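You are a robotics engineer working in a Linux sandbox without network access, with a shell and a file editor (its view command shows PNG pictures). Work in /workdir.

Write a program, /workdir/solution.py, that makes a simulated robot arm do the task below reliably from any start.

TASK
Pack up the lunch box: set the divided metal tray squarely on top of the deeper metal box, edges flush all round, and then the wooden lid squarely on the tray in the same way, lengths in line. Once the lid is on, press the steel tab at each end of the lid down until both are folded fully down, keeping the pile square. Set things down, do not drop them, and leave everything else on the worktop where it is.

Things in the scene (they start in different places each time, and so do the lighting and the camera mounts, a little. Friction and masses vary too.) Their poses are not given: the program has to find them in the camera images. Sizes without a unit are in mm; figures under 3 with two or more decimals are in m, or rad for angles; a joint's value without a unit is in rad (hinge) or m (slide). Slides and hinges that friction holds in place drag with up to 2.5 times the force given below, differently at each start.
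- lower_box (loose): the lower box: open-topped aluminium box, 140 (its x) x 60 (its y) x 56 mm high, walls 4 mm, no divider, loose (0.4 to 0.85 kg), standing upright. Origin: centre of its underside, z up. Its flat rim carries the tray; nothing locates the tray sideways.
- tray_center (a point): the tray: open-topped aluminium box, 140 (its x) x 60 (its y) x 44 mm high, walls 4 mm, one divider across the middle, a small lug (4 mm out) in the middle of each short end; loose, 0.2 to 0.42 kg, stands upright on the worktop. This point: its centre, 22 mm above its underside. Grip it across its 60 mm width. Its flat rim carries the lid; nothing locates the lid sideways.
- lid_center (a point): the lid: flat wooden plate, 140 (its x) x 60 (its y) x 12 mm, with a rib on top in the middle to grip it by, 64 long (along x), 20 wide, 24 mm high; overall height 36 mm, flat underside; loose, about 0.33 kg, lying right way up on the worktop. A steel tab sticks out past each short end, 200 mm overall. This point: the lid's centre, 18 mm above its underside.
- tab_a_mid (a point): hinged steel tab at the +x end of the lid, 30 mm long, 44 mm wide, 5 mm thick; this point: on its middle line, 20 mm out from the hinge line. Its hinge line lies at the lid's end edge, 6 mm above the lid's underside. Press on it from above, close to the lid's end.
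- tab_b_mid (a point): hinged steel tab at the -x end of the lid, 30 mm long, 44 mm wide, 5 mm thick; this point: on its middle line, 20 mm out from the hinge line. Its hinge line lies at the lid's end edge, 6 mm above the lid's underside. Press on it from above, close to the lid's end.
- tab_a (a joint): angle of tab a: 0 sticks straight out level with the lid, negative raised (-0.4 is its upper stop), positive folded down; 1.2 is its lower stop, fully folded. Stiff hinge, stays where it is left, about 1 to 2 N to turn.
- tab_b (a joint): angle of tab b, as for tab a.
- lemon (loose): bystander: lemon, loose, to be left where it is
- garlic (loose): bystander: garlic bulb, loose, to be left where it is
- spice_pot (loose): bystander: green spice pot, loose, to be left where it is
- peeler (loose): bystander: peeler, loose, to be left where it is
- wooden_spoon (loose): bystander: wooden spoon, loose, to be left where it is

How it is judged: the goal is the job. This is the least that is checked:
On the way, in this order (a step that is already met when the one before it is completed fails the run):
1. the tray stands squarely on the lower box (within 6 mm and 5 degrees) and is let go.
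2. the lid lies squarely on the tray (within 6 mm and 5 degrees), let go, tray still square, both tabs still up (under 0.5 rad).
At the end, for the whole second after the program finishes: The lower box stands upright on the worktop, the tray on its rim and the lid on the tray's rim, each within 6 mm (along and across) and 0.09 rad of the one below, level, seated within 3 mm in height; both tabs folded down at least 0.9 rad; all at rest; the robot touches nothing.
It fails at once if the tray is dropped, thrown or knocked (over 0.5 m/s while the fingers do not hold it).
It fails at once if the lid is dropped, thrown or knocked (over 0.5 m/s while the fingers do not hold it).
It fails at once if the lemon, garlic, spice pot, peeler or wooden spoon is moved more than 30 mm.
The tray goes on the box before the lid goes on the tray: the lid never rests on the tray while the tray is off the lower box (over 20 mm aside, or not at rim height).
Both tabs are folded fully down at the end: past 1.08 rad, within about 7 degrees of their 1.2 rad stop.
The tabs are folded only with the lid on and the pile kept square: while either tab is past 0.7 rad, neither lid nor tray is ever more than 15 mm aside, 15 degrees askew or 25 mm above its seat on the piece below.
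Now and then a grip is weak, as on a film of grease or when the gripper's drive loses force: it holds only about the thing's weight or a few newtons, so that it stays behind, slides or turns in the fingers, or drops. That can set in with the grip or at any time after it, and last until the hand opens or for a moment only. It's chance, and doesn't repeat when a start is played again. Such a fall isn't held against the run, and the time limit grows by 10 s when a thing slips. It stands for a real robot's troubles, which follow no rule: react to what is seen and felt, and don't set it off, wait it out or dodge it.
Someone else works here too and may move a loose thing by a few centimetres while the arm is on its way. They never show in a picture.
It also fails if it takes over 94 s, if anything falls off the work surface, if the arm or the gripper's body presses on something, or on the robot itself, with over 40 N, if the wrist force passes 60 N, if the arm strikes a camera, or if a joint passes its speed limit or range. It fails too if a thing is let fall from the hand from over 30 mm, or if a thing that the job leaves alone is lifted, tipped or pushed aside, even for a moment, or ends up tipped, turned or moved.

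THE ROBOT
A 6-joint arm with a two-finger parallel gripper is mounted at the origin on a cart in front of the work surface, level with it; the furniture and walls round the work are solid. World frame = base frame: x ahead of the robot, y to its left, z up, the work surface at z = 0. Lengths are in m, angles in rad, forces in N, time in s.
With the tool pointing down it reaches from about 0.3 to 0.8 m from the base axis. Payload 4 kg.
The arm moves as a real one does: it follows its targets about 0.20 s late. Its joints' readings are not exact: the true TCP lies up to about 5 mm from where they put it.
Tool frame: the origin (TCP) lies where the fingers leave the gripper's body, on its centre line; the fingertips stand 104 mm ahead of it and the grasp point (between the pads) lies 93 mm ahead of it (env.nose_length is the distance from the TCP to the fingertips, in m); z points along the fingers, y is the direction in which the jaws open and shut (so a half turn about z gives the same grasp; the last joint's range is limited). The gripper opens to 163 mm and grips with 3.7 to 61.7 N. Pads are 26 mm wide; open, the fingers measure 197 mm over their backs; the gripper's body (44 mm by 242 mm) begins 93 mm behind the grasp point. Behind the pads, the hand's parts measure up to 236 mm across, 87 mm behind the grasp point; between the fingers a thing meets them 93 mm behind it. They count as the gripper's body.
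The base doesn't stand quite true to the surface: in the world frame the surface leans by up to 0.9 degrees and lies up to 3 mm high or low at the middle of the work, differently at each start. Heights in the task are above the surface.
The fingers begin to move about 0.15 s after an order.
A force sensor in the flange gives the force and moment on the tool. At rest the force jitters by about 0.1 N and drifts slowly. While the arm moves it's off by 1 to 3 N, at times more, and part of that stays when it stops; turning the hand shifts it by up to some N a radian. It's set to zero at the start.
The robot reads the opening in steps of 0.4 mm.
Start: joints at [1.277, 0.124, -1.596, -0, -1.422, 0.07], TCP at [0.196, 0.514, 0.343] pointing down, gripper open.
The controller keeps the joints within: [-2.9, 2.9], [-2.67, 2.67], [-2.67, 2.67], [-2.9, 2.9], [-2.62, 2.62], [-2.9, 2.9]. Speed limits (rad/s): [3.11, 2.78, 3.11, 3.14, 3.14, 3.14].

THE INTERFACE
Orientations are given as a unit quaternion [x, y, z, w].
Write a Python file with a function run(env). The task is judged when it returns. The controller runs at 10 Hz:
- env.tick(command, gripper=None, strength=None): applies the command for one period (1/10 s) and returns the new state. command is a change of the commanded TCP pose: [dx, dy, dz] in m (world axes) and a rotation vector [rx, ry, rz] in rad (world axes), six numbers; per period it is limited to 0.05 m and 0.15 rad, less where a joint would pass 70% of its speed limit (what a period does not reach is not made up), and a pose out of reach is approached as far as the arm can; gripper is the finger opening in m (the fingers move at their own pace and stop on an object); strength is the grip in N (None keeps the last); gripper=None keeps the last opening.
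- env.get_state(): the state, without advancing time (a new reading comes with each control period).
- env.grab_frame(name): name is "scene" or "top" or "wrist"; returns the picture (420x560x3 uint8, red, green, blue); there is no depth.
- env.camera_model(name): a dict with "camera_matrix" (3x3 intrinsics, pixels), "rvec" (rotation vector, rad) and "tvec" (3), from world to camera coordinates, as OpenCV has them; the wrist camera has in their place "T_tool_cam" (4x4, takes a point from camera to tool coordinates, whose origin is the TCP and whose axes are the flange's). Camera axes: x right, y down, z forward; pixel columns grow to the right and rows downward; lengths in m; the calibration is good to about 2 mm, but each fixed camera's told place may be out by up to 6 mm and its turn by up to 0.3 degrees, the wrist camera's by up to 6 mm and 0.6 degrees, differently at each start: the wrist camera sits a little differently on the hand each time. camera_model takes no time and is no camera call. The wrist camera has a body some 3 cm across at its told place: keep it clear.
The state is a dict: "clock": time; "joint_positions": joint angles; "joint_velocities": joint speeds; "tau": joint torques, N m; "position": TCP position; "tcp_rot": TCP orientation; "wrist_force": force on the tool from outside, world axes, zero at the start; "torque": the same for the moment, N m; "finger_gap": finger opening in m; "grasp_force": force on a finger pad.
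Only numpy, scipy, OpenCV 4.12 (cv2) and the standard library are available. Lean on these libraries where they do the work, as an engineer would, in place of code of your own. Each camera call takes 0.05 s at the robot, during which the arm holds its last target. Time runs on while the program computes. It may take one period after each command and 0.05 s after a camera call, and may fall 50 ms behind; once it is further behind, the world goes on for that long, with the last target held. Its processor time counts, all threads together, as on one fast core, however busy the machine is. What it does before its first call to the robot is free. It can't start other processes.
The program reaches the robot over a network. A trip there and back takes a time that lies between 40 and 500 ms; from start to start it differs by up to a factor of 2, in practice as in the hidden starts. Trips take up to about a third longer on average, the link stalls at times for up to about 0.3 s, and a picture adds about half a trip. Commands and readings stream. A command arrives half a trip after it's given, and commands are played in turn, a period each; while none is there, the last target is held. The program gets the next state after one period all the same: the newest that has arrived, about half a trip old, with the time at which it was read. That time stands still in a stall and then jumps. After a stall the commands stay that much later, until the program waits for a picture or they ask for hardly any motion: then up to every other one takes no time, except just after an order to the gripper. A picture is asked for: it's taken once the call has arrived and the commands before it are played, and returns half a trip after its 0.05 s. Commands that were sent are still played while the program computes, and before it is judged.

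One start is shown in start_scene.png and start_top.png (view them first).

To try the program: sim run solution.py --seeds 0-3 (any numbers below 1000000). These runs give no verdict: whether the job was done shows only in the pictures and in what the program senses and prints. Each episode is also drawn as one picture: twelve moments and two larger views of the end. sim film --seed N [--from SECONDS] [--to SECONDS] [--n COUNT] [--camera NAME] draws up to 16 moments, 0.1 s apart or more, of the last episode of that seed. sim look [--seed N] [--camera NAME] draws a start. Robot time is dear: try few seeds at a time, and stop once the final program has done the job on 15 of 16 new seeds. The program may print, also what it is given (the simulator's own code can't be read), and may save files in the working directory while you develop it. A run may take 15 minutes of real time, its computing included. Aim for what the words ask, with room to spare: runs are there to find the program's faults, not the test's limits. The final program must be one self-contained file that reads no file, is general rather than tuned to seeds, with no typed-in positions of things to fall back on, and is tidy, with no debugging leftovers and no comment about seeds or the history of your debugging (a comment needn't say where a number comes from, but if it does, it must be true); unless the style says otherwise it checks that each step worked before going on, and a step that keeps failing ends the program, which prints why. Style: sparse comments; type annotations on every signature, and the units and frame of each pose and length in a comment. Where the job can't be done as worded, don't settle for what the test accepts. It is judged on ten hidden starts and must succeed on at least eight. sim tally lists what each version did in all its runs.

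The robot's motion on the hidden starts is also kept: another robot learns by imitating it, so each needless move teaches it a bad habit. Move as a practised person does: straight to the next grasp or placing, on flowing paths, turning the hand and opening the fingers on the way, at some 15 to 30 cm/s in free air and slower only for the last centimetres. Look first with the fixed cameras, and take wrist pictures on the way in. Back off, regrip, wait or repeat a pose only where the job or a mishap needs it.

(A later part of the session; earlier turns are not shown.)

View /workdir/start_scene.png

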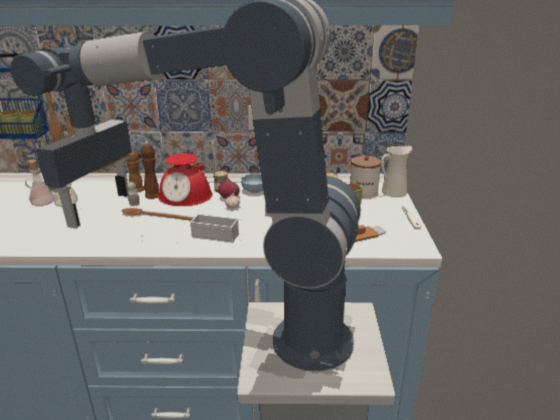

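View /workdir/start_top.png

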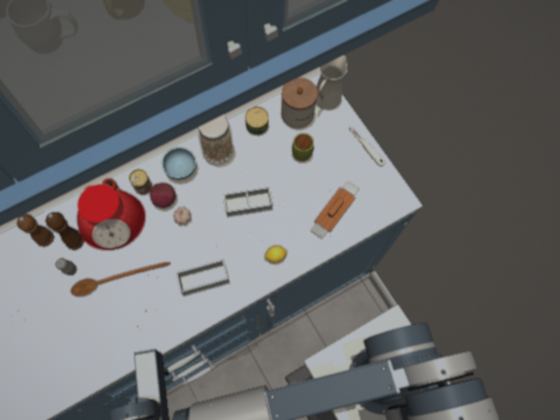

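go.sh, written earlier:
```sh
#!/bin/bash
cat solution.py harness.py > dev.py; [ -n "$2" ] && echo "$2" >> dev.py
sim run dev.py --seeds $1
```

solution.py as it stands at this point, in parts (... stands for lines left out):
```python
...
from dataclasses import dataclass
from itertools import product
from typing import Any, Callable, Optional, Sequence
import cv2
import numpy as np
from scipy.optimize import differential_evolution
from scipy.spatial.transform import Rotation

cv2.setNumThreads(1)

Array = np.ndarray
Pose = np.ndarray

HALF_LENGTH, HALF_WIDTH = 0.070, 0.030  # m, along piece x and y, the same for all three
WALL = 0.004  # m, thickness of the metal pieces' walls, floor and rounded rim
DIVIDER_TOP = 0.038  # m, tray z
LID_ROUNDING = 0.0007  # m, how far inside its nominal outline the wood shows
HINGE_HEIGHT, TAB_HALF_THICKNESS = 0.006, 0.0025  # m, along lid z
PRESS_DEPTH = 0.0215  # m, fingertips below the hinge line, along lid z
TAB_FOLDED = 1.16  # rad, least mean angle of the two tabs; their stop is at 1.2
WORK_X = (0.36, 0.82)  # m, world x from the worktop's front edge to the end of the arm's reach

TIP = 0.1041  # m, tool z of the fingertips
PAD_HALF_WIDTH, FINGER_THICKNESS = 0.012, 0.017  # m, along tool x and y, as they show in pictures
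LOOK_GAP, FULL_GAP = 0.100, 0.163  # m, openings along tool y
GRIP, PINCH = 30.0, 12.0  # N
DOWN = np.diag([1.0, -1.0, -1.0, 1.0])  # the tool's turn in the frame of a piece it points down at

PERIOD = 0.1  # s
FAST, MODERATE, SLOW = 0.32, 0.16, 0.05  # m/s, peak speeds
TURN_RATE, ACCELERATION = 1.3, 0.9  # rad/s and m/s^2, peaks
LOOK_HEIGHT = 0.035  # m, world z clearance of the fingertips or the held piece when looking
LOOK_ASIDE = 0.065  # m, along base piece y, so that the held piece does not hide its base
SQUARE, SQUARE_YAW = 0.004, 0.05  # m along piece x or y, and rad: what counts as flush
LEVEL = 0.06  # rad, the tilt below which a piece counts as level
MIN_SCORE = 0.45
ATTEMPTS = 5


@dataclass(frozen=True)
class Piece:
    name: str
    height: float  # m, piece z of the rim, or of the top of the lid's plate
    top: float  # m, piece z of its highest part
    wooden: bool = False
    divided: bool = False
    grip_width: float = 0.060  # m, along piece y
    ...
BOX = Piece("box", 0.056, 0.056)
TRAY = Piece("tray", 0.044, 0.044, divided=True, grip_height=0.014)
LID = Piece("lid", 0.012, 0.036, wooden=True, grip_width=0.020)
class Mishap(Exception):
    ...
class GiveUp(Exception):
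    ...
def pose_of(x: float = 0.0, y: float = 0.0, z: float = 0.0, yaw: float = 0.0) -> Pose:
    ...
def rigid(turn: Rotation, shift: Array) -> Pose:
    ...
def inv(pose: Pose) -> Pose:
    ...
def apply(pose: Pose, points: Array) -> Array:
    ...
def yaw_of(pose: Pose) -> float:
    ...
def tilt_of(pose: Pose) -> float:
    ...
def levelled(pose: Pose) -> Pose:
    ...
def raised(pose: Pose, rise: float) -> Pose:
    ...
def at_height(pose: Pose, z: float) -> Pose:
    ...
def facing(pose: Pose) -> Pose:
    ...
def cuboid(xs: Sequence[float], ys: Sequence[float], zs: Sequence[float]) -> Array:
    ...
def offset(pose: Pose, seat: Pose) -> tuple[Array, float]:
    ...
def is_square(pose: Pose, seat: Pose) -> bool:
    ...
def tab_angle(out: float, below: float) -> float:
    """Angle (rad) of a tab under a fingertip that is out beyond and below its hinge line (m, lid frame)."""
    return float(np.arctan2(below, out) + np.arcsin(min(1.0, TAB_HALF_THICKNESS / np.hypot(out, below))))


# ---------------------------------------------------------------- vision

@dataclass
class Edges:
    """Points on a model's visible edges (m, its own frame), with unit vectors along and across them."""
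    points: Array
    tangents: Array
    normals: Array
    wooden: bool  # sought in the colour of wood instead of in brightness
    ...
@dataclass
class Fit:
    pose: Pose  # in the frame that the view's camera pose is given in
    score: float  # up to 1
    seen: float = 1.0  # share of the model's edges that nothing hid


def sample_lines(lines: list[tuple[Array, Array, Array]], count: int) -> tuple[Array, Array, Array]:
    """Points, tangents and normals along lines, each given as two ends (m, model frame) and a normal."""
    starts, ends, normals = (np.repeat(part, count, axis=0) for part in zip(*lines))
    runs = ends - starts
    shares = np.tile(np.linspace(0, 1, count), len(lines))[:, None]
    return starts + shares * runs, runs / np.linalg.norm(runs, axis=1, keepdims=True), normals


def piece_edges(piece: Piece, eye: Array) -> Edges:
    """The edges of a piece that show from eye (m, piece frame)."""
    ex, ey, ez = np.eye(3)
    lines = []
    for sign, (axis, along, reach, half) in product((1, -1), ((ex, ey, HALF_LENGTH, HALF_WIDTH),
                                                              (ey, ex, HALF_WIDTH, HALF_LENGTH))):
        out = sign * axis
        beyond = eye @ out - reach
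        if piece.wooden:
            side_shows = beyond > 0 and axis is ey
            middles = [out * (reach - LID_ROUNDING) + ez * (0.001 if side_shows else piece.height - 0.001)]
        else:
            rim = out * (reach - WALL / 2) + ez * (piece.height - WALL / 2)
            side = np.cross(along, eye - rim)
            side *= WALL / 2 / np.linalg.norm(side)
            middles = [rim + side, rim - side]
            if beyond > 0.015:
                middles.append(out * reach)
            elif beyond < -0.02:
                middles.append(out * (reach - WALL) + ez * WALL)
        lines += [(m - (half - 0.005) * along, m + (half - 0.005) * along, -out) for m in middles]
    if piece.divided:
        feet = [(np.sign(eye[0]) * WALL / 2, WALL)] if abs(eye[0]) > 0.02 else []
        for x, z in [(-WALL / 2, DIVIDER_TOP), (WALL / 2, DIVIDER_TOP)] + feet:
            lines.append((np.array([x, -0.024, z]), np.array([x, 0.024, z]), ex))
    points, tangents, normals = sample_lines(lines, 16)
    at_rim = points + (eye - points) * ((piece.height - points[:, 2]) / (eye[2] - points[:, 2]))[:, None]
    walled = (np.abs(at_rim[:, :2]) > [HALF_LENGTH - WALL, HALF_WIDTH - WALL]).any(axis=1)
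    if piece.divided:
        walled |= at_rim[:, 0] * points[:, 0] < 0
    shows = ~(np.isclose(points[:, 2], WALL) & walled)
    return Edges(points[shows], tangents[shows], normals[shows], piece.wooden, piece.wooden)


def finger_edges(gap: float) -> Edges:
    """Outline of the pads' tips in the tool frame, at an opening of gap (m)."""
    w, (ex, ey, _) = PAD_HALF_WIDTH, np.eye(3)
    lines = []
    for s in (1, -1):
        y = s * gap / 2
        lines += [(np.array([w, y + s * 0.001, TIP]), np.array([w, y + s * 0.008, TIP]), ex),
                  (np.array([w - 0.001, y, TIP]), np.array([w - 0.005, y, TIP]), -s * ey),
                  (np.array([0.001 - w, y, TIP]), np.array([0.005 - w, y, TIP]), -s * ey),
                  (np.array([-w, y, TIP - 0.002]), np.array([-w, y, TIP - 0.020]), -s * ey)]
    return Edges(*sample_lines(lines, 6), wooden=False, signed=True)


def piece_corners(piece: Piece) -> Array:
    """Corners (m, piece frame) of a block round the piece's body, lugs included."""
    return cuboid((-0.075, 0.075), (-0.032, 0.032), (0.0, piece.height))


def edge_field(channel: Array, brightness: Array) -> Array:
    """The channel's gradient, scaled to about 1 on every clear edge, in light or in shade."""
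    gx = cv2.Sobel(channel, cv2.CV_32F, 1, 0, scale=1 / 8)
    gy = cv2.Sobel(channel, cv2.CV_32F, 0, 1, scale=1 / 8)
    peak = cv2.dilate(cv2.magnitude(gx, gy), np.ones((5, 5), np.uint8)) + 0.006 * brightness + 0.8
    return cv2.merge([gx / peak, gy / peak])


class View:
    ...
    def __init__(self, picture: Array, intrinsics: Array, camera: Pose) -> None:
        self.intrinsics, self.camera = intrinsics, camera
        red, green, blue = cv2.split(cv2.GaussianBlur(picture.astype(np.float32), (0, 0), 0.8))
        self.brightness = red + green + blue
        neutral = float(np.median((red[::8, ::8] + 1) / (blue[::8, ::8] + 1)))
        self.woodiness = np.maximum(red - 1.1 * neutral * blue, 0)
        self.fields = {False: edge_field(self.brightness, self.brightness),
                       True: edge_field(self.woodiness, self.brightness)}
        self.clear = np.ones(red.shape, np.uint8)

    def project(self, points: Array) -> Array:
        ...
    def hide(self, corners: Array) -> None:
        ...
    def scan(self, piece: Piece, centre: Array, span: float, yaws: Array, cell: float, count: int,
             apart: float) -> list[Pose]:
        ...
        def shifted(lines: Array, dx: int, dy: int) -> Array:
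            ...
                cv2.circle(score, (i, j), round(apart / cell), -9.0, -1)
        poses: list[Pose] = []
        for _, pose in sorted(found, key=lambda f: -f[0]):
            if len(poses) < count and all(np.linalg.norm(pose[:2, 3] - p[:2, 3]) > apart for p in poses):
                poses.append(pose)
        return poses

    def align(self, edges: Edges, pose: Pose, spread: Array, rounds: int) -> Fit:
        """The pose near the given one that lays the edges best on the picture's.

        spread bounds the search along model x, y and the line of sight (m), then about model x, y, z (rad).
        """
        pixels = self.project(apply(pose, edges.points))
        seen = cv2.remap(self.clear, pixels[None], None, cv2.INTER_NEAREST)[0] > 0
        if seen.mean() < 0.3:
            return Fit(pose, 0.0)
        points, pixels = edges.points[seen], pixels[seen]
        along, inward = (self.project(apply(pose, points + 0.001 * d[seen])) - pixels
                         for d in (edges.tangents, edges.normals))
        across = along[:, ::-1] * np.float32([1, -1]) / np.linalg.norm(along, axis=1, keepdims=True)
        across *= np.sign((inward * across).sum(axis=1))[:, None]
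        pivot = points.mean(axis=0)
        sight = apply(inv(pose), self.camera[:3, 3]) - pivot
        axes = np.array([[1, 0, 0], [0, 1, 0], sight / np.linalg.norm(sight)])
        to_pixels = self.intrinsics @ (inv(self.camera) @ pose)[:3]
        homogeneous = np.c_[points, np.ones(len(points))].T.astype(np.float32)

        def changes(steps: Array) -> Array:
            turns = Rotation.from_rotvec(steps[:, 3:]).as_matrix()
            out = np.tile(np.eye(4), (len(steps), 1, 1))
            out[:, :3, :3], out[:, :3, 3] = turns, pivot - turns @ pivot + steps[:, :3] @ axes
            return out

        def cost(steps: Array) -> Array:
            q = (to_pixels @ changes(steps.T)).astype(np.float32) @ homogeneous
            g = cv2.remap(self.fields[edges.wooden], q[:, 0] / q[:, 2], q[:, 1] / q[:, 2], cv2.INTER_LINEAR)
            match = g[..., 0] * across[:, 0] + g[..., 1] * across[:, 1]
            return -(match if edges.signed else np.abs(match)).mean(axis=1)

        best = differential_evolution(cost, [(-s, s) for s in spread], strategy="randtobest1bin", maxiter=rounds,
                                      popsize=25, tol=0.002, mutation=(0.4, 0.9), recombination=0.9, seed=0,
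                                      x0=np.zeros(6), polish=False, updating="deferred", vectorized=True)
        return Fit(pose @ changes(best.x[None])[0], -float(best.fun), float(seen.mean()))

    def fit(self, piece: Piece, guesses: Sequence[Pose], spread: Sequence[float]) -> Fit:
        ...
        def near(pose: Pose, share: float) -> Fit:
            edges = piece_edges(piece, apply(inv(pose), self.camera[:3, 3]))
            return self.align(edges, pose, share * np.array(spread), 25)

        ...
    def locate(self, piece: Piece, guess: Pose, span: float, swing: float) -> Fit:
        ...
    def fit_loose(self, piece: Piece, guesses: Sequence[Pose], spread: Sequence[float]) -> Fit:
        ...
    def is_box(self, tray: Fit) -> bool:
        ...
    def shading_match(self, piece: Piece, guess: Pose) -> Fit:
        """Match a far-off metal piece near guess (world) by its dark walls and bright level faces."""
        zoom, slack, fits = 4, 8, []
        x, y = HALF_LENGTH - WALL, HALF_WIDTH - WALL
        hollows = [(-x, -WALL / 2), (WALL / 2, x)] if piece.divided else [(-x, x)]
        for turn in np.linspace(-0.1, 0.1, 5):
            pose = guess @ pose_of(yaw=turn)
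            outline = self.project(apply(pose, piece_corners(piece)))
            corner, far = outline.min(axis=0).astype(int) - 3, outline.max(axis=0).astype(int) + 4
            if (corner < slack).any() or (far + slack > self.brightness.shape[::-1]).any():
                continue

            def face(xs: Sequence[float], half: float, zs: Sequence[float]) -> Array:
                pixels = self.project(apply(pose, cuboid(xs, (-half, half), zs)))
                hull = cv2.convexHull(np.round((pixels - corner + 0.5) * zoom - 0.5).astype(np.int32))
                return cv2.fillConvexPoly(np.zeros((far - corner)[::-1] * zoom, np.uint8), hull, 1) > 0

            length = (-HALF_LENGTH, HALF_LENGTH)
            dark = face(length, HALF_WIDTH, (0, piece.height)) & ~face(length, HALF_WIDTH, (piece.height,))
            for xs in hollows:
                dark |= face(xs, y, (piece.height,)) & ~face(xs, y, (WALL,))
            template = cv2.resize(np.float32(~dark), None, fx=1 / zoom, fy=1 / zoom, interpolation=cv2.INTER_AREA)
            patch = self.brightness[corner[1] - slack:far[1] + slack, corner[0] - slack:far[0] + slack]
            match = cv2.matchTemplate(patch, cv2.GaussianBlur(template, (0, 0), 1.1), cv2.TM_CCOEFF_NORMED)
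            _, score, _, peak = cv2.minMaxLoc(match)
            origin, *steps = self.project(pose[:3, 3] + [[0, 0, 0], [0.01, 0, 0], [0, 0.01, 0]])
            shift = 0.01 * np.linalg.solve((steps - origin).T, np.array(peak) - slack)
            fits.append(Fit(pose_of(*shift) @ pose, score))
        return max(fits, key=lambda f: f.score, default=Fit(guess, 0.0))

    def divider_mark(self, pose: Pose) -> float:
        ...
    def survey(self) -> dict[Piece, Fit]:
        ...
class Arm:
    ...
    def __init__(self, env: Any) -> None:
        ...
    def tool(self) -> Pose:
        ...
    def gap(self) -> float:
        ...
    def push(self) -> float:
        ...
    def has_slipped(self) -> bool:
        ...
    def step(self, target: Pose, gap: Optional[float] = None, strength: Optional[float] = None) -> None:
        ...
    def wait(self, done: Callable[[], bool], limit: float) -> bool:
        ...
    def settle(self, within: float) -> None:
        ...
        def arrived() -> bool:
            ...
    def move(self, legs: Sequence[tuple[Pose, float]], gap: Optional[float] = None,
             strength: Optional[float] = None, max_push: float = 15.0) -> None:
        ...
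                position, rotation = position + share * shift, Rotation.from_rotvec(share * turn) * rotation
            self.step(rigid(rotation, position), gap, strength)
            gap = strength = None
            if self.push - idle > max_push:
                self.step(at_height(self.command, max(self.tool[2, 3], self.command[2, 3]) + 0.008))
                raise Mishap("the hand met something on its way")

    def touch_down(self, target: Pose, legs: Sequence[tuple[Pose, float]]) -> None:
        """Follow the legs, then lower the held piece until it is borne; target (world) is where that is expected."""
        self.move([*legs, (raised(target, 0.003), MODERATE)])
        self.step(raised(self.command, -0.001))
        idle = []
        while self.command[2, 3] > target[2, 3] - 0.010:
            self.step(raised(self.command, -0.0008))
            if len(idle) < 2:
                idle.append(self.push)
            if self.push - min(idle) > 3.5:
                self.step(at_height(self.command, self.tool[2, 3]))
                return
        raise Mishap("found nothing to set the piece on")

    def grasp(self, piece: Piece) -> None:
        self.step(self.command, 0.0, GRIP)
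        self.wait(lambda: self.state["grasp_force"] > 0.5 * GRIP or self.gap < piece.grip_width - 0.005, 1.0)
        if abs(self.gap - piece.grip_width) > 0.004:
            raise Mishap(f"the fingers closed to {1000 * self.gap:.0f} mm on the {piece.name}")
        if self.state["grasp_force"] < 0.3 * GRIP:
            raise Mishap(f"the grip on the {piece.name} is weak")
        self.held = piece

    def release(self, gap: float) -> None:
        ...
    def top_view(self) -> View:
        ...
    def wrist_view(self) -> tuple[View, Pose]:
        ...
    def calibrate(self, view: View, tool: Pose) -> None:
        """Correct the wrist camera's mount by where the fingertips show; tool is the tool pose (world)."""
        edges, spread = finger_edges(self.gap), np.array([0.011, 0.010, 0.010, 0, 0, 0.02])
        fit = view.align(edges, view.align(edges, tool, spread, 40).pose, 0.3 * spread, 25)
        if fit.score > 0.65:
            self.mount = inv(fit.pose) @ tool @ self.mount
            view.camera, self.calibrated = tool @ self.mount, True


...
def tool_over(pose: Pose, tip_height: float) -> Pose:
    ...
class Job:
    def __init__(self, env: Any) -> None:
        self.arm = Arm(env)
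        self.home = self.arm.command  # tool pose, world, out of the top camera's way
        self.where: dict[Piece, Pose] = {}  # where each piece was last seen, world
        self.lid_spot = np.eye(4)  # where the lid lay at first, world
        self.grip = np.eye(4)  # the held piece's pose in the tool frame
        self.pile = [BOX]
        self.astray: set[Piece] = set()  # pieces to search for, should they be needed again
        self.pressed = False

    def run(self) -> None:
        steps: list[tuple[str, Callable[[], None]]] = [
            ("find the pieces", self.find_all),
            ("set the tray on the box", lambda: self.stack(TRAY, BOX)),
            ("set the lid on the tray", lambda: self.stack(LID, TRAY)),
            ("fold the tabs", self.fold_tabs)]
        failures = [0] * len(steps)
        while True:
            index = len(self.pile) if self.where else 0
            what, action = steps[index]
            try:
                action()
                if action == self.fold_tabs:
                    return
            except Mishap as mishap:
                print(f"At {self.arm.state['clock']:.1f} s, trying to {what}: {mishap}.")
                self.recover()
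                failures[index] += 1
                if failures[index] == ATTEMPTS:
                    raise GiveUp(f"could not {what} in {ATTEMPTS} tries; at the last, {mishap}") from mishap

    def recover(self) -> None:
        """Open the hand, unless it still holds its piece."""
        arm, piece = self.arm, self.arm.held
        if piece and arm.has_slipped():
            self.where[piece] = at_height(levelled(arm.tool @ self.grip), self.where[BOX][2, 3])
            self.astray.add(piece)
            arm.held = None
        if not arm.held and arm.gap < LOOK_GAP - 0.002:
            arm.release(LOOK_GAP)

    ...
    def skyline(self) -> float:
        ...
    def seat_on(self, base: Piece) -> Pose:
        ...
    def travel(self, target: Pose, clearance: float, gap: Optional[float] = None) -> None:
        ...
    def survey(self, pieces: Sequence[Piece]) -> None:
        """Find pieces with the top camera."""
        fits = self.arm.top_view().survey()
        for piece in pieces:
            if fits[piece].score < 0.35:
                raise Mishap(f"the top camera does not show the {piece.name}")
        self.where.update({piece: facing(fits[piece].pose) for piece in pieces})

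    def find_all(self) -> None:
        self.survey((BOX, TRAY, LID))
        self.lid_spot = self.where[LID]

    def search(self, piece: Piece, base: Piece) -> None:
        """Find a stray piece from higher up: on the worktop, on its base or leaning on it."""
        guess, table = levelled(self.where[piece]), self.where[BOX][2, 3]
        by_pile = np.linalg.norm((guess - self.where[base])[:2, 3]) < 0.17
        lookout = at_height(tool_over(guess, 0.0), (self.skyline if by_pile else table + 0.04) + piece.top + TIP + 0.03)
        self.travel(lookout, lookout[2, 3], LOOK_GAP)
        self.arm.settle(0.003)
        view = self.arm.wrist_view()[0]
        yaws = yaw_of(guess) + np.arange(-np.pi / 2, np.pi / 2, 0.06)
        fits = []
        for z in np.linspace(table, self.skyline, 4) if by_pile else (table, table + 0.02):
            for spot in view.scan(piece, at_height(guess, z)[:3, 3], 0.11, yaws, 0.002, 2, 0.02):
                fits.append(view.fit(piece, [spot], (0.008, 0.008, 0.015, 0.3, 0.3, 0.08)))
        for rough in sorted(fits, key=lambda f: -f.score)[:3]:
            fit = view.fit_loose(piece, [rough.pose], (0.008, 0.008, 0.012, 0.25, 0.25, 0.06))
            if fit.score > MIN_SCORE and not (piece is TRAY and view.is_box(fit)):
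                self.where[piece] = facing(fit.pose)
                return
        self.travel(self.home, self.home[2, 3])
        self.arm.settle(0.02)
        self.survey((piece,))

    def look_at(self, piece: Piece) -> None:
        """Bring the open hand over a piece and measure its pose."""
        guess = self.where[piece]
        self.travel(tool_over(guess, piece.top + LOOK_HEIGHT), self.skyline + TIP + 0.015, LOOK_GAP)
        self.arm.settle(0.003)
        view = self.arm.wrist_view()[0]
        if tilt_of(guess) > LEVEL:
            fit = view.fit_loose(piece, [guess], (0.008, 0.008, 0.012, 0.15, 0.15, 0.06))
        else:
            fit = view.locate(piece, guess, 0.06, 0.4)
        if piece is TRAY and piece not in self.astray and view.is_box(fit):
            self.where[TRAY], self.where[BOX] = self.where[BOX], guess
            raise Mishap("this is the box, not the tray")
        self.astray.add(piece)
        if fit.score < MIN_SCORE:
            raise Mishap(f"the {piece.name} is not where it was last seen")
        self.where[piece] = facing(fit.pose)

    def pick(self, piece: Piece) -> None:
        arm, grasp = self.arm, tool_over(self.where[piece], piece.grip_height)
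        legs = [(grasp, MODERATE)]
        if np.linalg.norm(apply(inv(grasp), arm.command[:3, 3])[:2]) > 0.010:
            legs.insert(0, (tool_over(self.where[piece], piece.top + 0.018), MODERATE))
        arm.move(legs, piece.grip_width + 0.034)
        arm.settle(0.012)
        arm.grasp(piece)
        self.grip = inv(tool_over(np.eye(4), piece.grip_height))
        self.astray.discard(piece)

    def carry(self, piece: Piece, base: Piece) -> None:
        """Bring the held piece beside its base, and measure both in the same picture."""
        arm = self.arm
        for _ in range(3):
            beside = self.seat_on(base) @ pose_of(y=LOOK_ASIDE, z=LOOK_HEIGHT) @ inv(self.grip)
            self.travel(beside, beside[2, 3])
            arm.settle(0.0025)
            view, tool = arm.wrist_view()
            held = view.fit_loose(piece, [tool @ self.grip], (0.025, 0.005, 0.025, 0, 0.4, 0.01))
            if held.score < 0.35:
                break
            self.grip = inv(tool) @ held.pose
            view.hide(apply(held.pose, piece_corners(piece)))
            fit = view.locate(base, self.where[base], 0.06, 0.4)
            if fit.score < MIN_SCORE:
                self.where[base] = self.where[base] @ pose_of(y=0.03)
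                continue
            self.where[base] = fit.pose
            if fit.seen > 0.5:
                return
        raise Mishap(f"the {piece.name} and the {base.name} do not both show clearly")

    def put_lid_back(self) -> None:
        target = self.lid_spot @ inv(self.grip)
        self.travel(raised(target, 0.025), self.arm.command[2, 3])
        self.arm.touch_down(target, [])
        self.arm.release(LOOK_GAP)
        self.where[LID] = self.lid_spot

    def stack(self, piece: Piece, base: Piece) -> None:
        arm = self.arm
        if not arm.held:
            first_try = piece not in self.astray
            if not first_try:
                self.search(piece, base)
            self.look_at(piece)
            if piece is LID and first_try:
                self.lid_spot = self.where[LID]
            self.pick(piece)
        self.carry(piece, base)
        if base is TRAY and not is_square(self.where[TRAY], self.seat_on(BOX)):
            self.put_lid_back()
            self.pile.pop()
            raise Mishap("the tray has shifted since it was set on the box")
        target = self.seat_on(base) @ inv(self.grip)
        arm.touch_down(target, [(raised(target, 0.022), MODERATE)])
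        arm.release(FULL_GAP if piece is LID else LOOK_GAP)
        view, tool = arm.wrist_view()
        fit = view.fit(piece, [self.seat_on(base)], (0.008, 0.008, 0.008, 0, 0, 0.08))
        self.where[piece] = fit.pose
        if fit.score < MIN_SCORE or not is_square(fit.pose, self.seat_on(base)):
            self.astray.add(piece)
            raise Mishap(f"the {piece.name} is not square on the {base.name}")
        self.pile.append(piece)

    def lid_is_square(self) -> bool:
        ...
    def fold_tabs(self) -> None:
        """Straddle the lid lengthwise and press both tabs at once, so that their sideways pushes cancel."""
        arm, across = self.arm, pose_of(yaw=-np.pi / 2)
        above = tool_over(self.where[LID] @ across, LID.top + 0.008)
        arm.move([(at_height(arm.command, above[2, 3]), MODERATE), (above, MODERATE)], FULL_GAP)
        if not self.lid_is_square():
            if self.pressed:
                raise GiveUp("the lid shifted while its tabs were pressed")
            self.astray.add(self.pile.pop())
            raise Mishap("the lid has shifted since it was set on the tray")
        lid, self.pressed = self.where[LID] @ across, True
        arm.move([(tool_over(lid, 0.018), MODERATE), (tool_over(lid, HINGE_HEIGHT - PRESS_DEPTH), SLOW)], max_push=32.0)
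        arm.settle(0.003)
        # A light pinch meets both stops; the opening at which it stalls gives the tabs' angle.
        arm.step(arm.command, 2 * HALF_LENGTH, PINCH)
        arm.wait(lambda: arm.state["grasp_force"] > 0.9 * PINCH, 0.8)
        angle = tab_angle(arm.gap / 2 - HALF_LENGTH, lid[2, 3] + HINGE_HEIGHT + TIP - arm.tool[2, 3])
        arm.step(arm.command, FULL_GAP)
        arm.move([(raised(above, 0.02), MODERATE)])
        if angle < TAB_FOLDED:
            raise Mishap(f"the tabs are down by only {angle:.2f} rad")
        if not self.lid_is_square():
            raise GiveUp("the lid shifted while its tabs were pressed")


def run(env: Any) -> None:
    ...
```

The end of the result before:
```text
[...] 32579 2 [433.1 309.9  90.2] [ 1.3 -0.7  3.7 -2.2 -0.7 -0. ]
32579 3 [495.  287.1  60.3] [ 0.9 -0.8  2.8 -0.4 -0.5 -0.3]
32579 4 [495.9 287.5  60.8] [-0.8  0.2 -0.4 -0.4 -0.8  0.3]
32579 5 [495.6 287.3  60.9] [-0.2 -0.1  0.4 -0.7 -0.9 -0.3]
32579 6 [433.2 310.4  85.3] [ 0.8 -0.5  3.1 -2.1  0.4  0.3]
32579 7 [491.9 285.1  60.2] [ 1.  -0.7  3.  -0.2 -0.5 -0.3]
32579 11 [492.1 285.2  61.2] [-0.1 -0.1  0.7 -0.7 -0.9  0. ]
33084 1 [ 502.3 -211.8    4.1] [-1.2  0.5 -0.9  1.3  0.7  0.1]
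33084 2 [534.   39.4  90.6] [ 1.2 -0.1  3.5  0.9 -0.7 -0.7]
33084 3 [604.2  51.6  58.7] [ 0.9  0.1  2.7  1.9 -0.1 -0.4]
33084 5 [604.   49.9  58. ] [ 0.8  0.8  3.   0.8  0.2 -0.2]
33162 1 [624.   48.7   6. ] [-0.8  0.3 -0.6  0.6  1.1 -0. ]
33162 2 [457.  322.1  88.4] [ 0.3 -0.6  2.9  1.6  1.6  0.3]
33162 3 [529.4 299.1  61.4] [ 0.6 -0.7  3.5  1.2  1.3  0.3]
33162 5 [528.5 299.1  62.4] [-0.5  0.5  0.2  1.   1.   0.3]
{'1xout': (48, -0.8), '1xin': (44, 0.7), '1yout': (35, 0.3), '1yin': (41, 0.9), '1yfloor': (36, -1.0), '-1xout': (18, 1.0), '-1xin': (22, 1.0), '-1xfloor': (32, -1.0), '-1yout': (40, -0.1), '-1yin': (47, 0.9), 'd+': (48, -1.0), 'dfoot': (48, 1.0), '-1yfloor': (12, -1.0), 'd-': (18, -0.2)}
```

```bash
cd /workdir; python3 - <<'E'
s=open('solution.py').read()
def rep(a,b,n=1):
    global s
    assert s.count(a)>=1,a
    s=s.replace(a,b)
rep('''WALL = 0.004  # m, thickness of the metal pieces' walls, floor and rounded rim
DIVIDER_TOP = 0.038  # m, tray z
''','''WALL = 0.004  # m, thickness of the metal pieces' walls
RIM_RADIUS = 0.00165  # m, of their rounded rim, as it shows in pictures
FLOOR, DIVIDER_TOP = 0.0035, 0.0375  # m, piece z
''')
rep("GRIP, PINCH = 30.0, 12.0","GRIP, PINCH = 20.0, 12.0")
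rep("LOOK_ASIDE = 0.065  # m, along base piece y, so that the held piece does not hide its base","LOOK_ASIDE = (-0.028, 0.074)  # m, along base piece x and y: from here neither finger nor held piece hides the base")
rep("pose_of(y=LOOK_ASIDE, z=LOOK_HEIGHT)","pose_of(*LOOK_ASIDE, LOOK_HEIGHT)")
a=s.index("@dataclass\nclass Edges");b=s.index("@dataclass\nclass Fit")
s=s[:a]+'''# What an edge counts for when the picture falls along its normal instead of rising.
ALWAYS_RISES, MOSTLY_RISES, EITHER_WAY = -1.0, 0.4, 1.0

Line = tuple[Array, Array, Array, float]  # two ends (m, model frame), the normal, and one of the above


@dataclass
class Edges:
    """Points on a model's edges (m, its own frame), with unit vectors along and across them."""
    points: Array
    tangents: Array
    normals: Array
    reversal: Array

    @staticmethod
    def along(lines: Sequence[Line], count: int) -> "Edges":
        starts, ends, normals, reversal = (np.repeat(part, count, axis=0) for part in zip(*lines))
        runs = ends - starts
        shares = np.tile(np.linspace(0, 1, count), len(lines))[:, None]
        return Edges(starts + shares * runs, runs / np.linalg.norm(runs, axis=1, keepdims=True), normals, reversal)

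    def only(self, keep: Array) -> "Edges":
        return Edges(self.points[keep], self.tangents[keep], self.normals[keep], self.reversal[keep])


'''+s[b:]
a=s.index("def sample_lines");b=s.index("def piece_corners")
s=s[:a]+'''def piece_edges(piece: Piece, eye: Array) -> Edges:
    """The edges of a piece that show from eye (m, piece frame)."""
    ex, ey, ez = np.eye(3)
    lines: list[Line] = []

    def add(middle: Array, half: Array, normal: Array, reversal: float) -> None:
        lines.append((middle - half, middle + half, normal, reversal))

    for sign, (axis, reach, half) in product((1, -1), ((ex, HALF_LENGTH, (HALF_WIDTH - 0.005) * ey),
                                                       (ey, HALF_WIDTH, (HALF_LENGTH - 0.005) * ex))):
        out = sign * axis
        beyond = eye @ out - reach
        if piece.wooden:
            z = 0.001 if beyond > 0 and axis is ey else piece.height - 0.001
            add(out * (reach - LID_ROUNDING) + ez * z, half, -out, ALWAYS_RISES)
            continue
        rim = out * (reach - WALL / 2) + ez * (piece.height - WALL / 2)
        side = np.cross(half, eye - rim)
        side *= RIM_RADIUS / np.linalg.norm(side) * np.sign(side @ out)
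        add(rim + side, half, out, EITHER_WAY)
        add(rim - side, half, out, MOSTLY_RISES)
        if beyond > 0.015:
            add(out * reach, half, out, MOSTLY_RISES)
        elif beyond < -0.02:
            add(out * (reach - WALL) + ez * FLOOR, half, -out, MOSTLY_RISES)
    if piece.divided:
        near, half = np.copysign(WALL / 2, eye[0]) * ex, 0.024 * ey
        add(near + ez * DIVIDER_TOP, half, -near * 2 / WALL, MOSTLY_RISES)
        add(-near + ez * DIVIDER_TOP, half, ex, EITHER_WAY)
        if abs(eye[0]) > 0.02:
            add(near + ez * FLOOR, half, near * 2 / WALL, MOSTLY_RISES)
    edges = Edges.along(lines, 16)
    points = edges.points
    at_rim = points + (eye - points) * ((piece.height - points[:, 2]) / (eye[2] - points[:, 2]))[:, None]
    walled = (np.abs(at_rim[:, :2]) > [HALF_LENGTH - WALL, HALF_WIDTH - WALL]).any(axis=1)
    if piece.divided:
        walled |= at_rim[:, 0] * points[:, 0] < 0
    return edges.only(~(np.isclose(points[:, 2], FLOOR) & walled))


def finger_edges(gap: float) -> Edges:
    """Outline of the pads' tips in the tool frame, at an opening of gap (m)."""
    w, (ex, ey, _) = PAD_HALF_WIDTH, np.eye(3)
    lines: list[Line] = []
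    for s in (1, -1):
        y = s * gap / 2
        for start, end, normal in (((w, y + s * 0.001, TIP), (w, y + s * 0.008, TIP), ex),
                                   ((w - 0.001, y, TIP), (w - 0.005, y, TIP), -s * ey),
                                   ((0.001 - w, y, TIP), (0.005 - w, y, TIP), -s * ey),
                                   ((-w, y, TIP - 0.002), (-w, y, TIP - 0.020), -s * ey)):
            lines.append((np.array(start), np.array(end), normal, ALWAYS_RISES))
    return Edges.along(lines, 6)


'''+s[b:]
rep('''        self.fields = {False: edge_field(self.brightness, self.brightness),
                       True: edge_field(self.woodiness, self.brightness)}
''','''        self.light_edges = edge_field(self.brightness, self.brightness)
        self.wood_edges = edge_field(self.woodiness, self.brightness)
''')
rep("def align(self, edges: Edges, pose","def align(self, edges: Edges, field: Array, pose")
rep("lays the edges best on the picture's.","lays the edges best on the edge field.")
rep('''        points, pixels = edges.points[seen], pixels[seen]
''','''        edges, pixels = edges.only(seen), pixels[seen]
        points, reversal = edges.points, edges.reversal.astype(np.float32)
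''')
rep("0.001 * d[seen]","0.001 * d")
rep("self.fields[edges.wooden]","field")
rep("-(match if edges.signed else np.abs(match)).mean","-np.maximum(match, -reversal * match).mean")
rep("return self.align(edges, pose, share","return self.align(edges, self.wood_edges if piece.wooden else self.light_edges, pose, share")
rep("        fit = view.align(edges, view.align(edges, tool, spread, 40).pose, 0.3 * spread, 25)","        rough = view.align(edges, view.light_edges, tool, spread, 40)\n        fit = view.align(edges, view.light_edges, rough.pose, 0.3 * spread, 25)")
rep("~face(xs, y, (WALL,))","~face(xs, y, (FLOOR,))")
a=s.index("    def touch_down");b=s.index("    def grasp(")
s=s[:a]+'''    def touch_down(self, target: Pose, legs: Sequence[tuple[Pose, float]]) -> None:
        """Follow the legs, then lower the held piece until it is borne; target (world) is where that is expected."""
        loads = [self.push]
        self.move([*legs, (raised(target, 0.006), MODERATE)])
        while self.command[2, 3] > target[2, 3] - 0.012:
            self.step(raised(self.command, -CREEP * PERIOD))
            if self.push - np.median(loads) > 3.5:
                self.step(at_height(self.command, self.tool[2, 3]))
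                if self.push - np.median(loads) > 3.0:
                    return
            loads.append(self.push)
        raise Mishap("there is nothing under the piece to set it on")

'''+s[b:]
rep("FAST, MODERATE, SLOW = 0.32, 0.16, 0.05  # m/s, peak speeds","FAST, MODERATE, SLOW, CREEP = 0.32, 0.16, 0.05, 0.011  # m/s, peak speeds")
rep("        arm.move([(raised(above, 0.02), MODERATE)])","        arm.move([(tool_over(lid, 0.0), SLOW), (tool_over(lid, LID.top + 0.02), MODERATE)])")
# a piece that stayed behind needs no search
rep('''            self.where[piece] = at_height(levelled(arm.tool @ self.grip), self.where[BOX][2, 3])
            self.astray.add(piece)
''','''            lost = arm.tool @ self.grip
            if np.linalg.norm((lost - self.where[piece])[:2, 3]) > 0.02:
                self.where[piece] = at_height(levelled(lost), self.where[BOX][2, 3])
                self.astray.add(piece)
''')
rep('''        if piece is TRAY and piece not in self.astray and view.is_box(fit):
            self.where[TRAY], self.where[BOX] = self.where[BOX], guess
            raise Mishap("this is the box, not the tray")
        self.astray.add(piece)
        if fit.score < MIN_SCORE:
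            raise''','''        if piece is TRAY and TRAY not in self.found_at and view.is_box(fit):
            self.where[TRAY], self.where[BOX] = self.where[BOX], guess
            raise Mishap("this is the box, not the tray")
        if fit.score < MIN_SCORE:
            self.astray.add(piece)
            raise''')
rep('''        self.where[piece] = facing(fit.pose)

    def pick''','''        self.where[piece] = facing(fit.pose)
        self.found_at.setdefault(piece, self.where[piece])

    def pick''')
rep("        self.lid_spot = np.eye(4)  # where the lid lay at first, world\n","        self.found_at: dict[Piece, Pose] = {}  # where it was first seen from close by, world\n")
rep("  # pieces to search for, should they be needed again","  # pieces that have to be searched for")
rep('''    def find_all(self) -> None:
        self.survey((BOX, TRAY, LID))
        self.lid_spot = self.where[LID]

''','')
rep('("find the pieces", self.find_all)','("find the pieces", lambda: self.survey((BOX, TRAY, LID)))')
rep('''        arm.move(legs, piece.grip_width + 0.034)
''','''        self.astray.add(piece)
        arm.move(legs, piece.grip_width + 0.034)
''')
rep('''    def put_lid_back(self) -> None:
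        target = self.lid_spot @ inv(self.grip)
        self.travel(raised(target, 0.025), self.arm.command[2, 3])
        self.arm.touch_down(target, [])
        self.arm.release(LOOK_GAP)
        self.where[LID] = self.lid_spot
''','''    def put_back(self, piece: Piece) -> None:
        """Set the held piece down where it was first found."""
        target = self.found_at[piece] @ inv(self.grip)
        self.travel(raised(target, 0.035), self.arm.command[2, 3])
        self.arm.touch_down(target, [])
        self.arm.release(LOOK_GAP)
        self.where[piece] = self.found_at[piece]
''')
rep("self.put_lid_back()","self.put_back(LID)")
rep('''            first_try = piece not in self.astray
            if not first_try:
                self.search(piece, base)
            self.look_at(piece)
            if piece is LID and first_try:
                self.lid_spot = self.where[LID]
''','''            if piece in self.astray:
                self.search(piece, base)
            self.look_at(piece)
''')
rep('''            if held.score < 0.35:
                break
''','''            if held.score < 0.35:
                self.put_back(piece)
                raise Mishap(f"the {piece.name} has shifted too far in the fingers")
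''')
rep('''raise Mishap(f"the {piece.name} and the {base.name} do not both show clearly")''','''raise Mishap(f"the {base.name} does not show clearly")''')
rep("            if fit.seen > 0.5:","            if fit.seen > 0.65:")
open('solution.py','w').write(s)
E
cat > t4.py <<'E'
# refit logged wrist pictures from perturbed guesses
from solution import *
import pickle,glob,time,sys
rng=np.random.default_rng(0); PC={'box':BOX,'tray':TRAY,'lid':LID}
for f in sorted(glob.glob('data/r_*')) if len(sys.argv)<2 else [f'data/r_{k}.pkl' for k in sys.argv[1:]]:
    L=pickle.load(open(f,'rb')); last=None
    for i,n,pose,sc,cam,K in L['fits']:
        if i==0: continue
        pc=PC[n]
        s=L['frames'][i][2]; T=rigid(Rotation.from_quat(s['tcp_rot']),s['position']);g=s['finger_gap']
        if last!=i:
            v=View(L['frames'][i][1],K,cam)
            for sd in(1,-1): v.hide(apply(T,cuboid((-.014,.015),(sd*(g/2-.001),sd*(g/2+.019)),(0,TIP+.001))))
            v.hide(apply(T, cuboid((-0.02, 0.015), (-0.12, 0.12), (0.0, 0.014))))
        held=s['grasp_force']>5 and last!=i
        rel=(inv(T)@pose)[:3,3]
        if not held and rel[2]<.15: continue
        R=[];t=time.process_time()
        for k in range(8):
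            if held: r=v.fit_loose(pc,[pose@rigid(Rotation.from_rotvec([0,rng.uniform(-.2,.2),0]),[rng.uniform(-.012,.012),0,rng.uniform(0,.018)])],(0.025, 0.005, 0.025, 0, 0.4, 0.01))
            else: r=v.locate(pc,pose@pose_of(*rng.uniform(-.03,.03,2),rng.uniform(-.01,.01),rng.uniform(-.2,.2)),.06,.4)
            R.append(np.r_[(inv(pose)@r.pose)[:3,3]*1000,r.score,np.degrees(tilt_of(r.pose))])
        R=np.array(R); t=(time.process_time()-t)/8
        print(f[-9:-4],i,n,'held' if held else '','z %.1f'%(pose[2,3]*1000+np.median(R[:,2])),np.median(R,0).round(2),np.ptp(R,axis=0).round(2),'%.2f'%t,'<<<' if np.ptp(R[:,:2],axis=0).max()>1.5 or np.ptp(R[:,2])>3 else '')
        if held: v.hide(apply(pose,piece_corners(pc)))
        last=i
E
OMP_NUM_THREADS=1 python3 t4.py
```

```text
31477 1 tray  z -2.2 [ 0.12 -0.33  0.82  0.63  0.  ] [0.06 0.08 0.17 0.   0.  ] 0.09 
31477 2 tray held z 92.0 [ 1.65 -0.82  3.46  0.58  0.  ] [1.6  0.61 2.81 0.01 0.  ] 0.16 <<<
31477 2 box  z -1.6 [ 0.02 -0.14  0.05  0.67  0.  ] [0.04 0.02 0.1  0.   0.  ] 0.08 
31477 4 lid  z -2.7 [-0.03  0.03 -0.07  0.82  0.  ] [0.05 0.03 0.08 0.   0.  ] 0.08 
31477 5 lid held z 128.8 [-0.01  0.01 -0.02  0.68  0.  ] [ 2.44  0.36  9.03  0.05 10.52] 0.13 <<<
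31477 5 tray  z 57.3 [-0.02  0.11  0.06  0.67  0.  ] [0.04 0.08 0.1  0.   0.  ] 0.10 
31477 7 lid  z 97.7 [ 0.01 -0.02  0.01  0.78  0.  ] [0.03 0.05 0.1  0.   0.  ] 0.08 
31477 8 lid  z 98.3 [-0.01 -0.02  0.05  0.78  0.  ] [0.03 0.04 0.09 0.   0.  ] 0.08 
31683 1 tray  z 5.6 [ 0.09 -0.02  0.45  0.71  0.  ] [0.03 0.03 0.08 0.   0.  ] 0.10 
31683 2 tray held z 90.5 [ 1.38 -0.97  3.93  0.75  0.  ] [0.02 0.03 0.05 0.   0.  ] 0.16 
31683 2 box  z -3.7 [0.02 0.05 0.66 0.74 0.  ] [0.04 0.11 0.41 0.   0.  ] 0.08 
31683 4 lid  z -1.6 [-0.01 -0.01 -0.    0.85  0.  ] [0.03 0.03 0.15 0.   0.  ] 0.08 
31683 5 lid held z 131.6 [-0.02 -0.01  0.2   0.85  0.  ] [0.02 0.04 0.15 0.   0.  ] 0.12 
31683 5 tray  z 54.8 [0.15 0.29 0.75 0.71 0.  ] [0.03 0.05 0.09 0.   0.  ] 0.10 
31683 7 lid  z 96.3 [-0.    0.03 -0.05  0.82  0.  ] [0.03 0.04 0.12 0.   0.  ] 0.08 
31683 8 lid  z 97.1 [-0.   -0.02  0.01  0.84  0.  ] [0.03 0.09 0.16 0.   0.  ] 0.08 
32579 1 tray  z 1.1 [-0.92  0.09 -1.38  0.78  0.  ] [0.11 0.03 0.26 0.   0.  ] 0.10 
32579 2 tray held z 82.7 [-1.9   1.25 -3.74  0.67  0.  ] [0.02 0.06 0.05 0.   0.  ] 0.16 
32579 2 box  z 1.9 [-2.83  2.7   9.71  0.82  0.  ] [0.34 1.7  5.97 0.08 0.  ] 0.10 <<<
32579 4 tray  z 58.9 [-1.56  0.52 -2.25  0.8   0.  ] [0.04 0.05 0.15 0.   0.  ] 0.11 
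32579 5 tray  z 59.1 [-0.96  0.15 -1.36  0.81  0.  ] [0.04 0.03 0.08 0.   0.  ] 0.11 
32579 6 tray held z 80.0 [-1.48  0.53 -2.21  0.77  0.  ] [0.03 0.02 0.09 0.   0.  ] 0.16 
32579 6 box  z -1.0 [-1.27  0.54  2.11  0.81  0.  ] [0.39 1.83 6.   0.02 0.  ] 0.10 <<<
32579 8 lid  z -3.3 [ 0.   -0.02  0.02  0.83  0.  ] [0.02 0.03 0.13 0.   0.  ] 0.09 
32579 9 lid  z -3.8 [-0.14 -0.05 -0.54  0.85  0.  ] [0.03 0.03 0.09 0.   0.  ] 0.09 
32579 10 lid  z -3.4 [0.   0.   0.01 0.86 0.  ] [0.03 0.02 0.04 0.   0.  ] 0.09 
32579 11 lid held z 137.6 [-0.03 -0.01 -0.1   0.85  0.  ] [0.05 0.05 0.17 0.   0.  ] 0.14 
32579 11 tray  z 59.0 [-0.96 -0.35 -1.46  0.81  0.  ] [0.06 0.05 0.15 0.   0.  ] 0.10 
32579 13 lid  z 101.2 [-0.02  0.   -0.01  0.82  0.  ] [0.03 0.05 0.05 0.   0.  ] 0.08 
32579 14 lid  z 101.8 [-0.01  0.02  0.01  0.83  0.  ] [0.03 0.06 0.04 0.   0.  ] 0.09 
33084 1 tray  z 5.8 [ 0.09 -0.11  0.75  0.67  0.  ] [0.09 0.03 0.25 0.   0.  ] 0.15 
33084 2 tray held z 87.7 [ 0.28 -0.08  0.68  0.58  0.  ] [0.29 0.12 0.65 0.01 0.22] 0.26 
33084 2 box  z 0.3 [0.27 0.24 0.99 0.72 0.  ] [0.05 0.07 0.22 0.   0.  ] 0.14 
33084 4 lid  z 0.7 [0.01 0.   0.04 0.82 0.  ] [0.04 0.03 0.09 0.   0.  ] 0.10 
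33084 5 lid held z 134.9 [-0.01 -0.    0.02  0.75  0.  ] [0.02 0.01 0.11 0.   0.07] 0.16 
33084 5 tray  z 58.3 [1.56 0.75 3.32 0.71 0.  ] [0.95 0.4  1.53 0.   0.  ] 0.11 
33084 7 lid  z 99.2 [ 0.04 -0.    0.    0.79  0.  ] [0.06 0.04 0.07 0.   0.  ] 0.09 
33084 8 lid  z 99.9 [ 0.02 -0.02 -0.01  0.77  0.  ] [0.03 0.06 0.11 0.   0.  ] 0.08 
33162 1 tray  z 6.9 [ 0.09 -0.05  0.29  0.76  0.  ] [0.05 0.04 0.14 0.   0.  ] 0.10 
33162 2 tray held z 87.4 [ 0.56 -0.91  1.9   0.65  0.  ] [0.97 0.21 2.22 0.01 0.  ] 0.17 
33162 2 box  z 4.6 [-0.95 -0.66 -1.65  0.73  0.  ] [0.04 0.04 0.13 0.   0.  ] 0.10 
33162 4 lid  z 5.3 [ 0.01  0.01 -0.    0.83  0.  ] [0.05 0.02 0.14 0.   0.  ] 0.09 
33162 5 lid held z 137.6 [-0.03 -0.02  0.37  0.87  0.  ] [0.01 0.04 0.07 0.   0.  ] 0.13 
33162 5 tray  z 61.1 [-0.72 -0.04 -1.1   0.72  0.  ] [0.05 0.08 0.19 0.   0.  ] 0.11 
33162 7 lid  z 102.9 [ 0.01  0.   -0.01  0.79  0.  ] [0.04 0.04 0.09 0.   0.  ] 0.10 
33162 8 lid  z 103.7 [ 0.01  0.01 -0.01  0.77  0.  ] [0.04 0.07 0.1  0.   0.  ] 0.09
```

```bash
cd /workdir; python3 - <<'E'
s=open('solution.py').read()
def rep(a,b,n=1):
    global s
    assert s.count(a)>=1,a
    s=s.replace(a,b)
rep('''        self.grip = inv(tool_over(np.eye(4), piece.grip_height))
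''','''        along, _, depth = apply(inv(arm.tool), self.where[piece][:3, 3])
        self.grip = pose_of(along, 0.0, depth) @ DOWN
''')
rep('''            self.grip = inv(tool) @ held.pose
            view.hide(apply(held.pose, piece_corners(piece)))
''','''            slip = inv(tool @ self.grip) @ held.pose
            if abs(slip[0, 3]) > 0.0028 or abs(slip[2, 3]) > 0.006 or tilt_of(slip) > LEVEL:
                self.grip = self.grip @ slip
            view.hide(apply(held.pose, piece_corners(piece)))
''')
open('solution.py','w').write(s)
E
mkdir -p old; mv data/r_* old/; ./go.sh 2,20,23,25,45 2>&1 | tail -120
```

```text
seed 2: ran (27.96 s, 0.95 s of it while the program computed)
  peaks (forces smoothed over 0.04 s; joint_speed as a share of its limit): {'wrist_N': 25.28, 'joint_speed': 0.39}; upsets: ['tray was moved 19 mm at 2.6 s']
  printed:
      calib True [-5.3  2.1 -0.9]
      3.7 #1 tray 0.78 seen 1.00 (640.1 60.3 1.1) yaw 66.3 tilt 0.0 d [ -8.3 -17.9   1.1]
      7.7 #2 tray 0.78 seen 0.59 (413.1 286.1 91.1) yaw 68.9 tilt 0.0 d [ 0.2  0.1 -0.4]
      7.7 #2 box 0.82 seen 0.76 (488.0 284.8 3.8) yaw 68.0 tilt 0.0 d [-2.   3.   3.8]
      touch -1.0 mm vs expected
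      10.5 #3 tray 0.76 seen 0.68 (488.5 285.6 58.5) yaw 68.1 tilt 0.0 d [ 1.  -0.1 -1.4]
      13.6 #4 lid 0.82 seen 1.00 (486.7 -173.6 -3.3) yaw 71.1 tilt 0.0 d [-6.   2.7 -3.3]
      18.2 #5 lid 0.87 seen 0.45 (410.0 286.6 139.8) yaw 68.3 tilt 0.0 d [ 0.3 -0.4  1.8]
      18.2 #5 tray 0.77 seen 1.00 (489.5 285.5 59.4) yaw 67.8 tilt 0.0 d [ 0.2 -0.9  0.9]
      touch -1.9 mm vs expected
      21.1 #6 lid 0.82 seen 0.72 (490.4 285.8 102.6) yaw 67.9 tilt 0.0 d [ 0.7 -0.8 -0.8]
      23.6 #7 lid 0.83 seen 1.00 (490.5 285.2 101.6) yaw 67.6 tilt 0.0 d [-0.5 -0.3 -1. ]
      tab 1.227 out 10.2 below 21.0
      26.6 #8 lid 0.83 seen 1.00 (489.4 283.1 102.2) yaw 68.3 tilt 0.0 d [-2.4  0.3  0.6]
    The lunch box is packed.
      end 26.625
      key 0.32579
seed 20: ran (26.39 s, 0.84 s of it while the program computed)
  peaks (forces smoothed over 0.04 s; joint_speed as a share of its limit): {'wrist_N': 22.42, 'joint_speed': 0.39}; upsets: ['tray was moved 26 mm at 2.8 s']
  printed:
      calib True [-1.1  1.1 -4.3]
      4.3 #1 tray 0.65 seen 1.00 (489.8 -170.5 4.9) yaw 113.8 tilt 0.0 d [18.  26.7  4.9]
      8.8 #2 tray 0.65 seen 0.60 (413.9 270.4 90.3) yaw 89.8 tilt 0.0 d [ 0.7  0.1 -1.8]
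      8.8 #2 box 0.64 seen 0.82 (489.8 291.4 -4.1) yaw 90.6 tilt 0.0 d [-6.5 -1.9 -4.1]
      touch 4.7 mm vs expected
      11.1 #3 tray 0.67 seen 0.69 (490.7 293.3 54.4) yaw 90.4 tilt 0.0 d [ 1.9 -1.   2.5]
      13.4 #4 lid 0.82 seen 1.00 (609.7 30.3 2.5) yaw 77.0 tilt 0.0 d [3.5 0.1 2.5]
      17.0 #5 lid 0.83 seen 0.47 (418.1 265.7 134.9) yaw 90.1 tilt 0.0 d [ 1.  -0.3  0.1]
      17.0 #5 tray 0.61 seen 1.00 (491.1 292.5 56.1) yaw 90.7 tilt 0.0 d [-0.8 -0.4  1.7]
      touch -1.2 mm vs expected
      19.6 #6 lid 0.79 seen 0.55 (492.2 294.1 98.5) yaw 90.6 tilt 0.0 d [ 1.5 -1.1 -1.6]
      22.1 #7 lid 0.82 seen 1.00 (492.2 292.9 97.5) yaw 90.3 tilt 0.0 d [-1.2  0.  -1. ]
      tab 1.219 out 10.2 below 20.4
      25.1 #8 lid 0.82 seen 1.00 (492.0 292.8 98.5) yaw 90.9 tilt 0.0 d [-0.1  0.2  1. ]
    The lunch box is packed.
      end 25.075
      key 0.32862
seed 23: ran (26.89 s, 0.86 s of it while the program computed)
  peaks (forces smoothed over 0.04 s; joint_speed as a share of its limit): {'wrist_N': 18.36, 'joint_speed': 0.4}; upsets: ['tray was moved 27 mm at 2.2 s']
  printed:
      calib True [-2.5  1.8 -6.6]
      3.6 #1 tray 0.59 seen 1.00 (648.8 93.7 5.1) yaw 74.7 tilt 0.0 d [ 22.6 -16.9   5.1]
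      7.4 #2 tray 0.60 seen 0.68 (433.9 298.7 92.2) yaw 71.9 tilt 0.0 d [ 1.3 -0.1  0.4]
      7.4 #2 box 0.69 seen 0.85 (513.8 305.2 2.2) yaw 69.6 tilt 0.0 d [ 4.2 -1.1  2.2]
      touch 0.4 mm vs expected
      10.0 #3 tray 0.61 seen 0.76 (515.2 307.3 58.8) yaw 69.6 tilt 0.0 d [ 2.5 -0.6  0.6]
      13.2 #4 lid 0.84 seen 1.00 (513.3 -185.1 5.5) yaw 81.4 tilt 0.0 d [2.3 0.8 5.5]
      17.7 #5 lid 0.85 seen 0.47 (436.8 306.2 132.3) yaw 70.0 tilt 0.1 d [ 0.3 -0.5 -6.1]
      17.7 #5 tray 0.60 seen 1.00 (515.6 306.3 58.8) yaw 70.0 tilt 0.0 d [-0.9 -0.7 -0. ]
      touch -1.8 mm vs expected
      20.4 #6 lid 0.77 seen 0.61 (516.3 306.8 101.2) yaw 69.8 tilt 0.0 d [ 0.7 -0.5 -1.6]
      22.7 #7 lid 0.81 seen 1.00 (515.4 306.0 99.9) yaw 69.3 tilt 0.0 d [-1.   0.5 -1.2]
      tab 1.210 out 10.5 below 20.8
      25.6 #8 lid 0.82 seen 1.00 (514.2 304.5 101.0) yaw 70.0 tilt 0.0 d [-1.8  0.6  1.1]
    The lunch box is packed.
      end 25.575
      key 0.29944
seed 25: ran (27.79 s, 0.9 s of it while the program computed)
  peaks (forces smoothed over 0.04 s; joint_speed as a share of its limit): {'wrist_N': 24.78, 'joint_speed': 0.39}
  printed:
      calib True [-3.5 -2.9 -2.7]
      3.8 #1 tray 0.72 seen 1.00 (581.3 38.4 2.0) yaw 103.7 tilt 0.0 d [-8.9 -8.1  2. ]
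      7.8 #2 tray 0.73 seen 0.59 (395.8 -215.5 91.6) yaw 84.1 tilt 0.0 d [-0.  -0.6 -0.6]
      7.8 #2 box 0.73 seen 0.85 (476.6 -200.6 2.8) yaw 82.1 tilt 0.0 d [-3.6 -6.1  2.8]
      touch 1.2 mm vs expected
      10.5 #3 tray 0.69 seen 0.68 (477.8 -200.2 59.6) yaw 82.1 tilt 0.0 d [ 0.5 -1.1  0.8]
      13.6 #4 lid 0.82 seen 1.00 (481.6 268.2 0.9) yaw 110.6 tilt 0.0 d [-3.8 -6.8  0.9]
      18.2 #5 lid 0.87 seen 0.52 (400.9 -216.6 141.0) yaw 82.0 tilt 0.0 d [-0.1 -0.2  1.3]
      18.2 #5 tray 0.76 seen 1.00 (477.9 -201.7 59.1) yaw 82.0 tilt 0.0 d [-1.5 -0.3 -0.5]
      touch -0.4 mm vs expected
      21.0 #6 lid 0.84 seen 0.72 (478.8 -201.7 104.0) yaw 81.9 tilt 0.0 d [ 0.1 -0.9  0.9]
      23.4 #7 lid 0.85 seen 1.00 (478.8 -202.5 102.3) yaw 81.4 tilt 0.0 d [-0.7 -0.1 -1.7]
      tab 1.221 out 10.0 below 20.0
      26.5 #8 lid 0.84 seen 1.00 (479.1 -201.2 103.0) yaw 81.7 tilt 0.0 d [ 1.3 -0.1  0.7]
    The lunch box is packed.
      end 26.4667
      key 0.30708
seed 45: ran (27.61 s, 0.93 s of it while the program computed)
  peaks (forces smoothed over 0.04 s; joint_speed as a share of its limit): {'wrist_N': 23.75, 'joint_speed': 0.39}
  printed:
      calib True [-4.1  1.   0. ]
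      3.7 #1 tray 0.77 seen 1.00 (617.9 73.3 4.5) yaw 94.0 tilt 0.0 d [0.2 1.8 4.5]
      7.7 #2 tray 0.80 seen 0.59 (433.5 -219.7 91.2) yaw 105.3 tilt 0.0 d [ 0.3  0.1 -1.1]
      7.7 #2 box 0.82 seen 0.83 (494.4 -173.5 4.3) yaw 105.4 tilt 0.0 d [1.4 2.2 4.3]
      touch 0.5 mm vs expected
      10.2 #3 tray 0.80 seen 0.68 (494.6 -173.1 59.5) yaw 105.6 tilt 0.0 d [ 0.3 -0.3 -0.9]
      13.4 #4 lid 0.85 seen 1.00 (507.3 299.9 3.1) yaw 106.8 tilt 0.0 d [4.6 4.  3.1]
      18.0 #5 lid 0.87 seen 0.45 (431.3 -218.8 139.7) yaw 105.8 tilt 0.0 d [ 0.  -0.4  0.7]
      18.0 #5 tray 0.73 seen 1.00 (495.7 -174.3 60.1) yaw 105.7 tilt 0.0 d [-1.4 -0.7  0.6]
      touch -1.1 mm vs expected
      20.7 #6 lid 0.85 seen 0.72 (496.5 -174.2 103.5) yaw 105.9 tilt 0.0 d [-0.1 -0.8 -0.6]
      23.2 #7 lid 0.83 seen 1.00 (496.7 -175.5 102.2) yaw 105.4 tilt 0.0 d [-1.2  0.2 -1.2]
      tab 1.226 out 9.8 below 19.8
      26.2 #8 lid 0.85 seen 1.00 (496.2 -174.8 103.1) yaw 105.7 tilt 0.0 d [0.7 0.3 0.9]
    The lunch box is packed.
      end 26.225
      key 0.31296
seed 2 drawn, picture: /workdir/pics/film_14_2.png
seed 20 drawn, picture: /workdir/pics/film_14_20.png
seed 23 drawn, picture: /workdir/pics/film_14_23.png
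seed 25 drawn, picture: /workdir/pics/film_14_25.png
seed 45 drawn, picture: /workdir/pics/film_14_45.png
5 run
```

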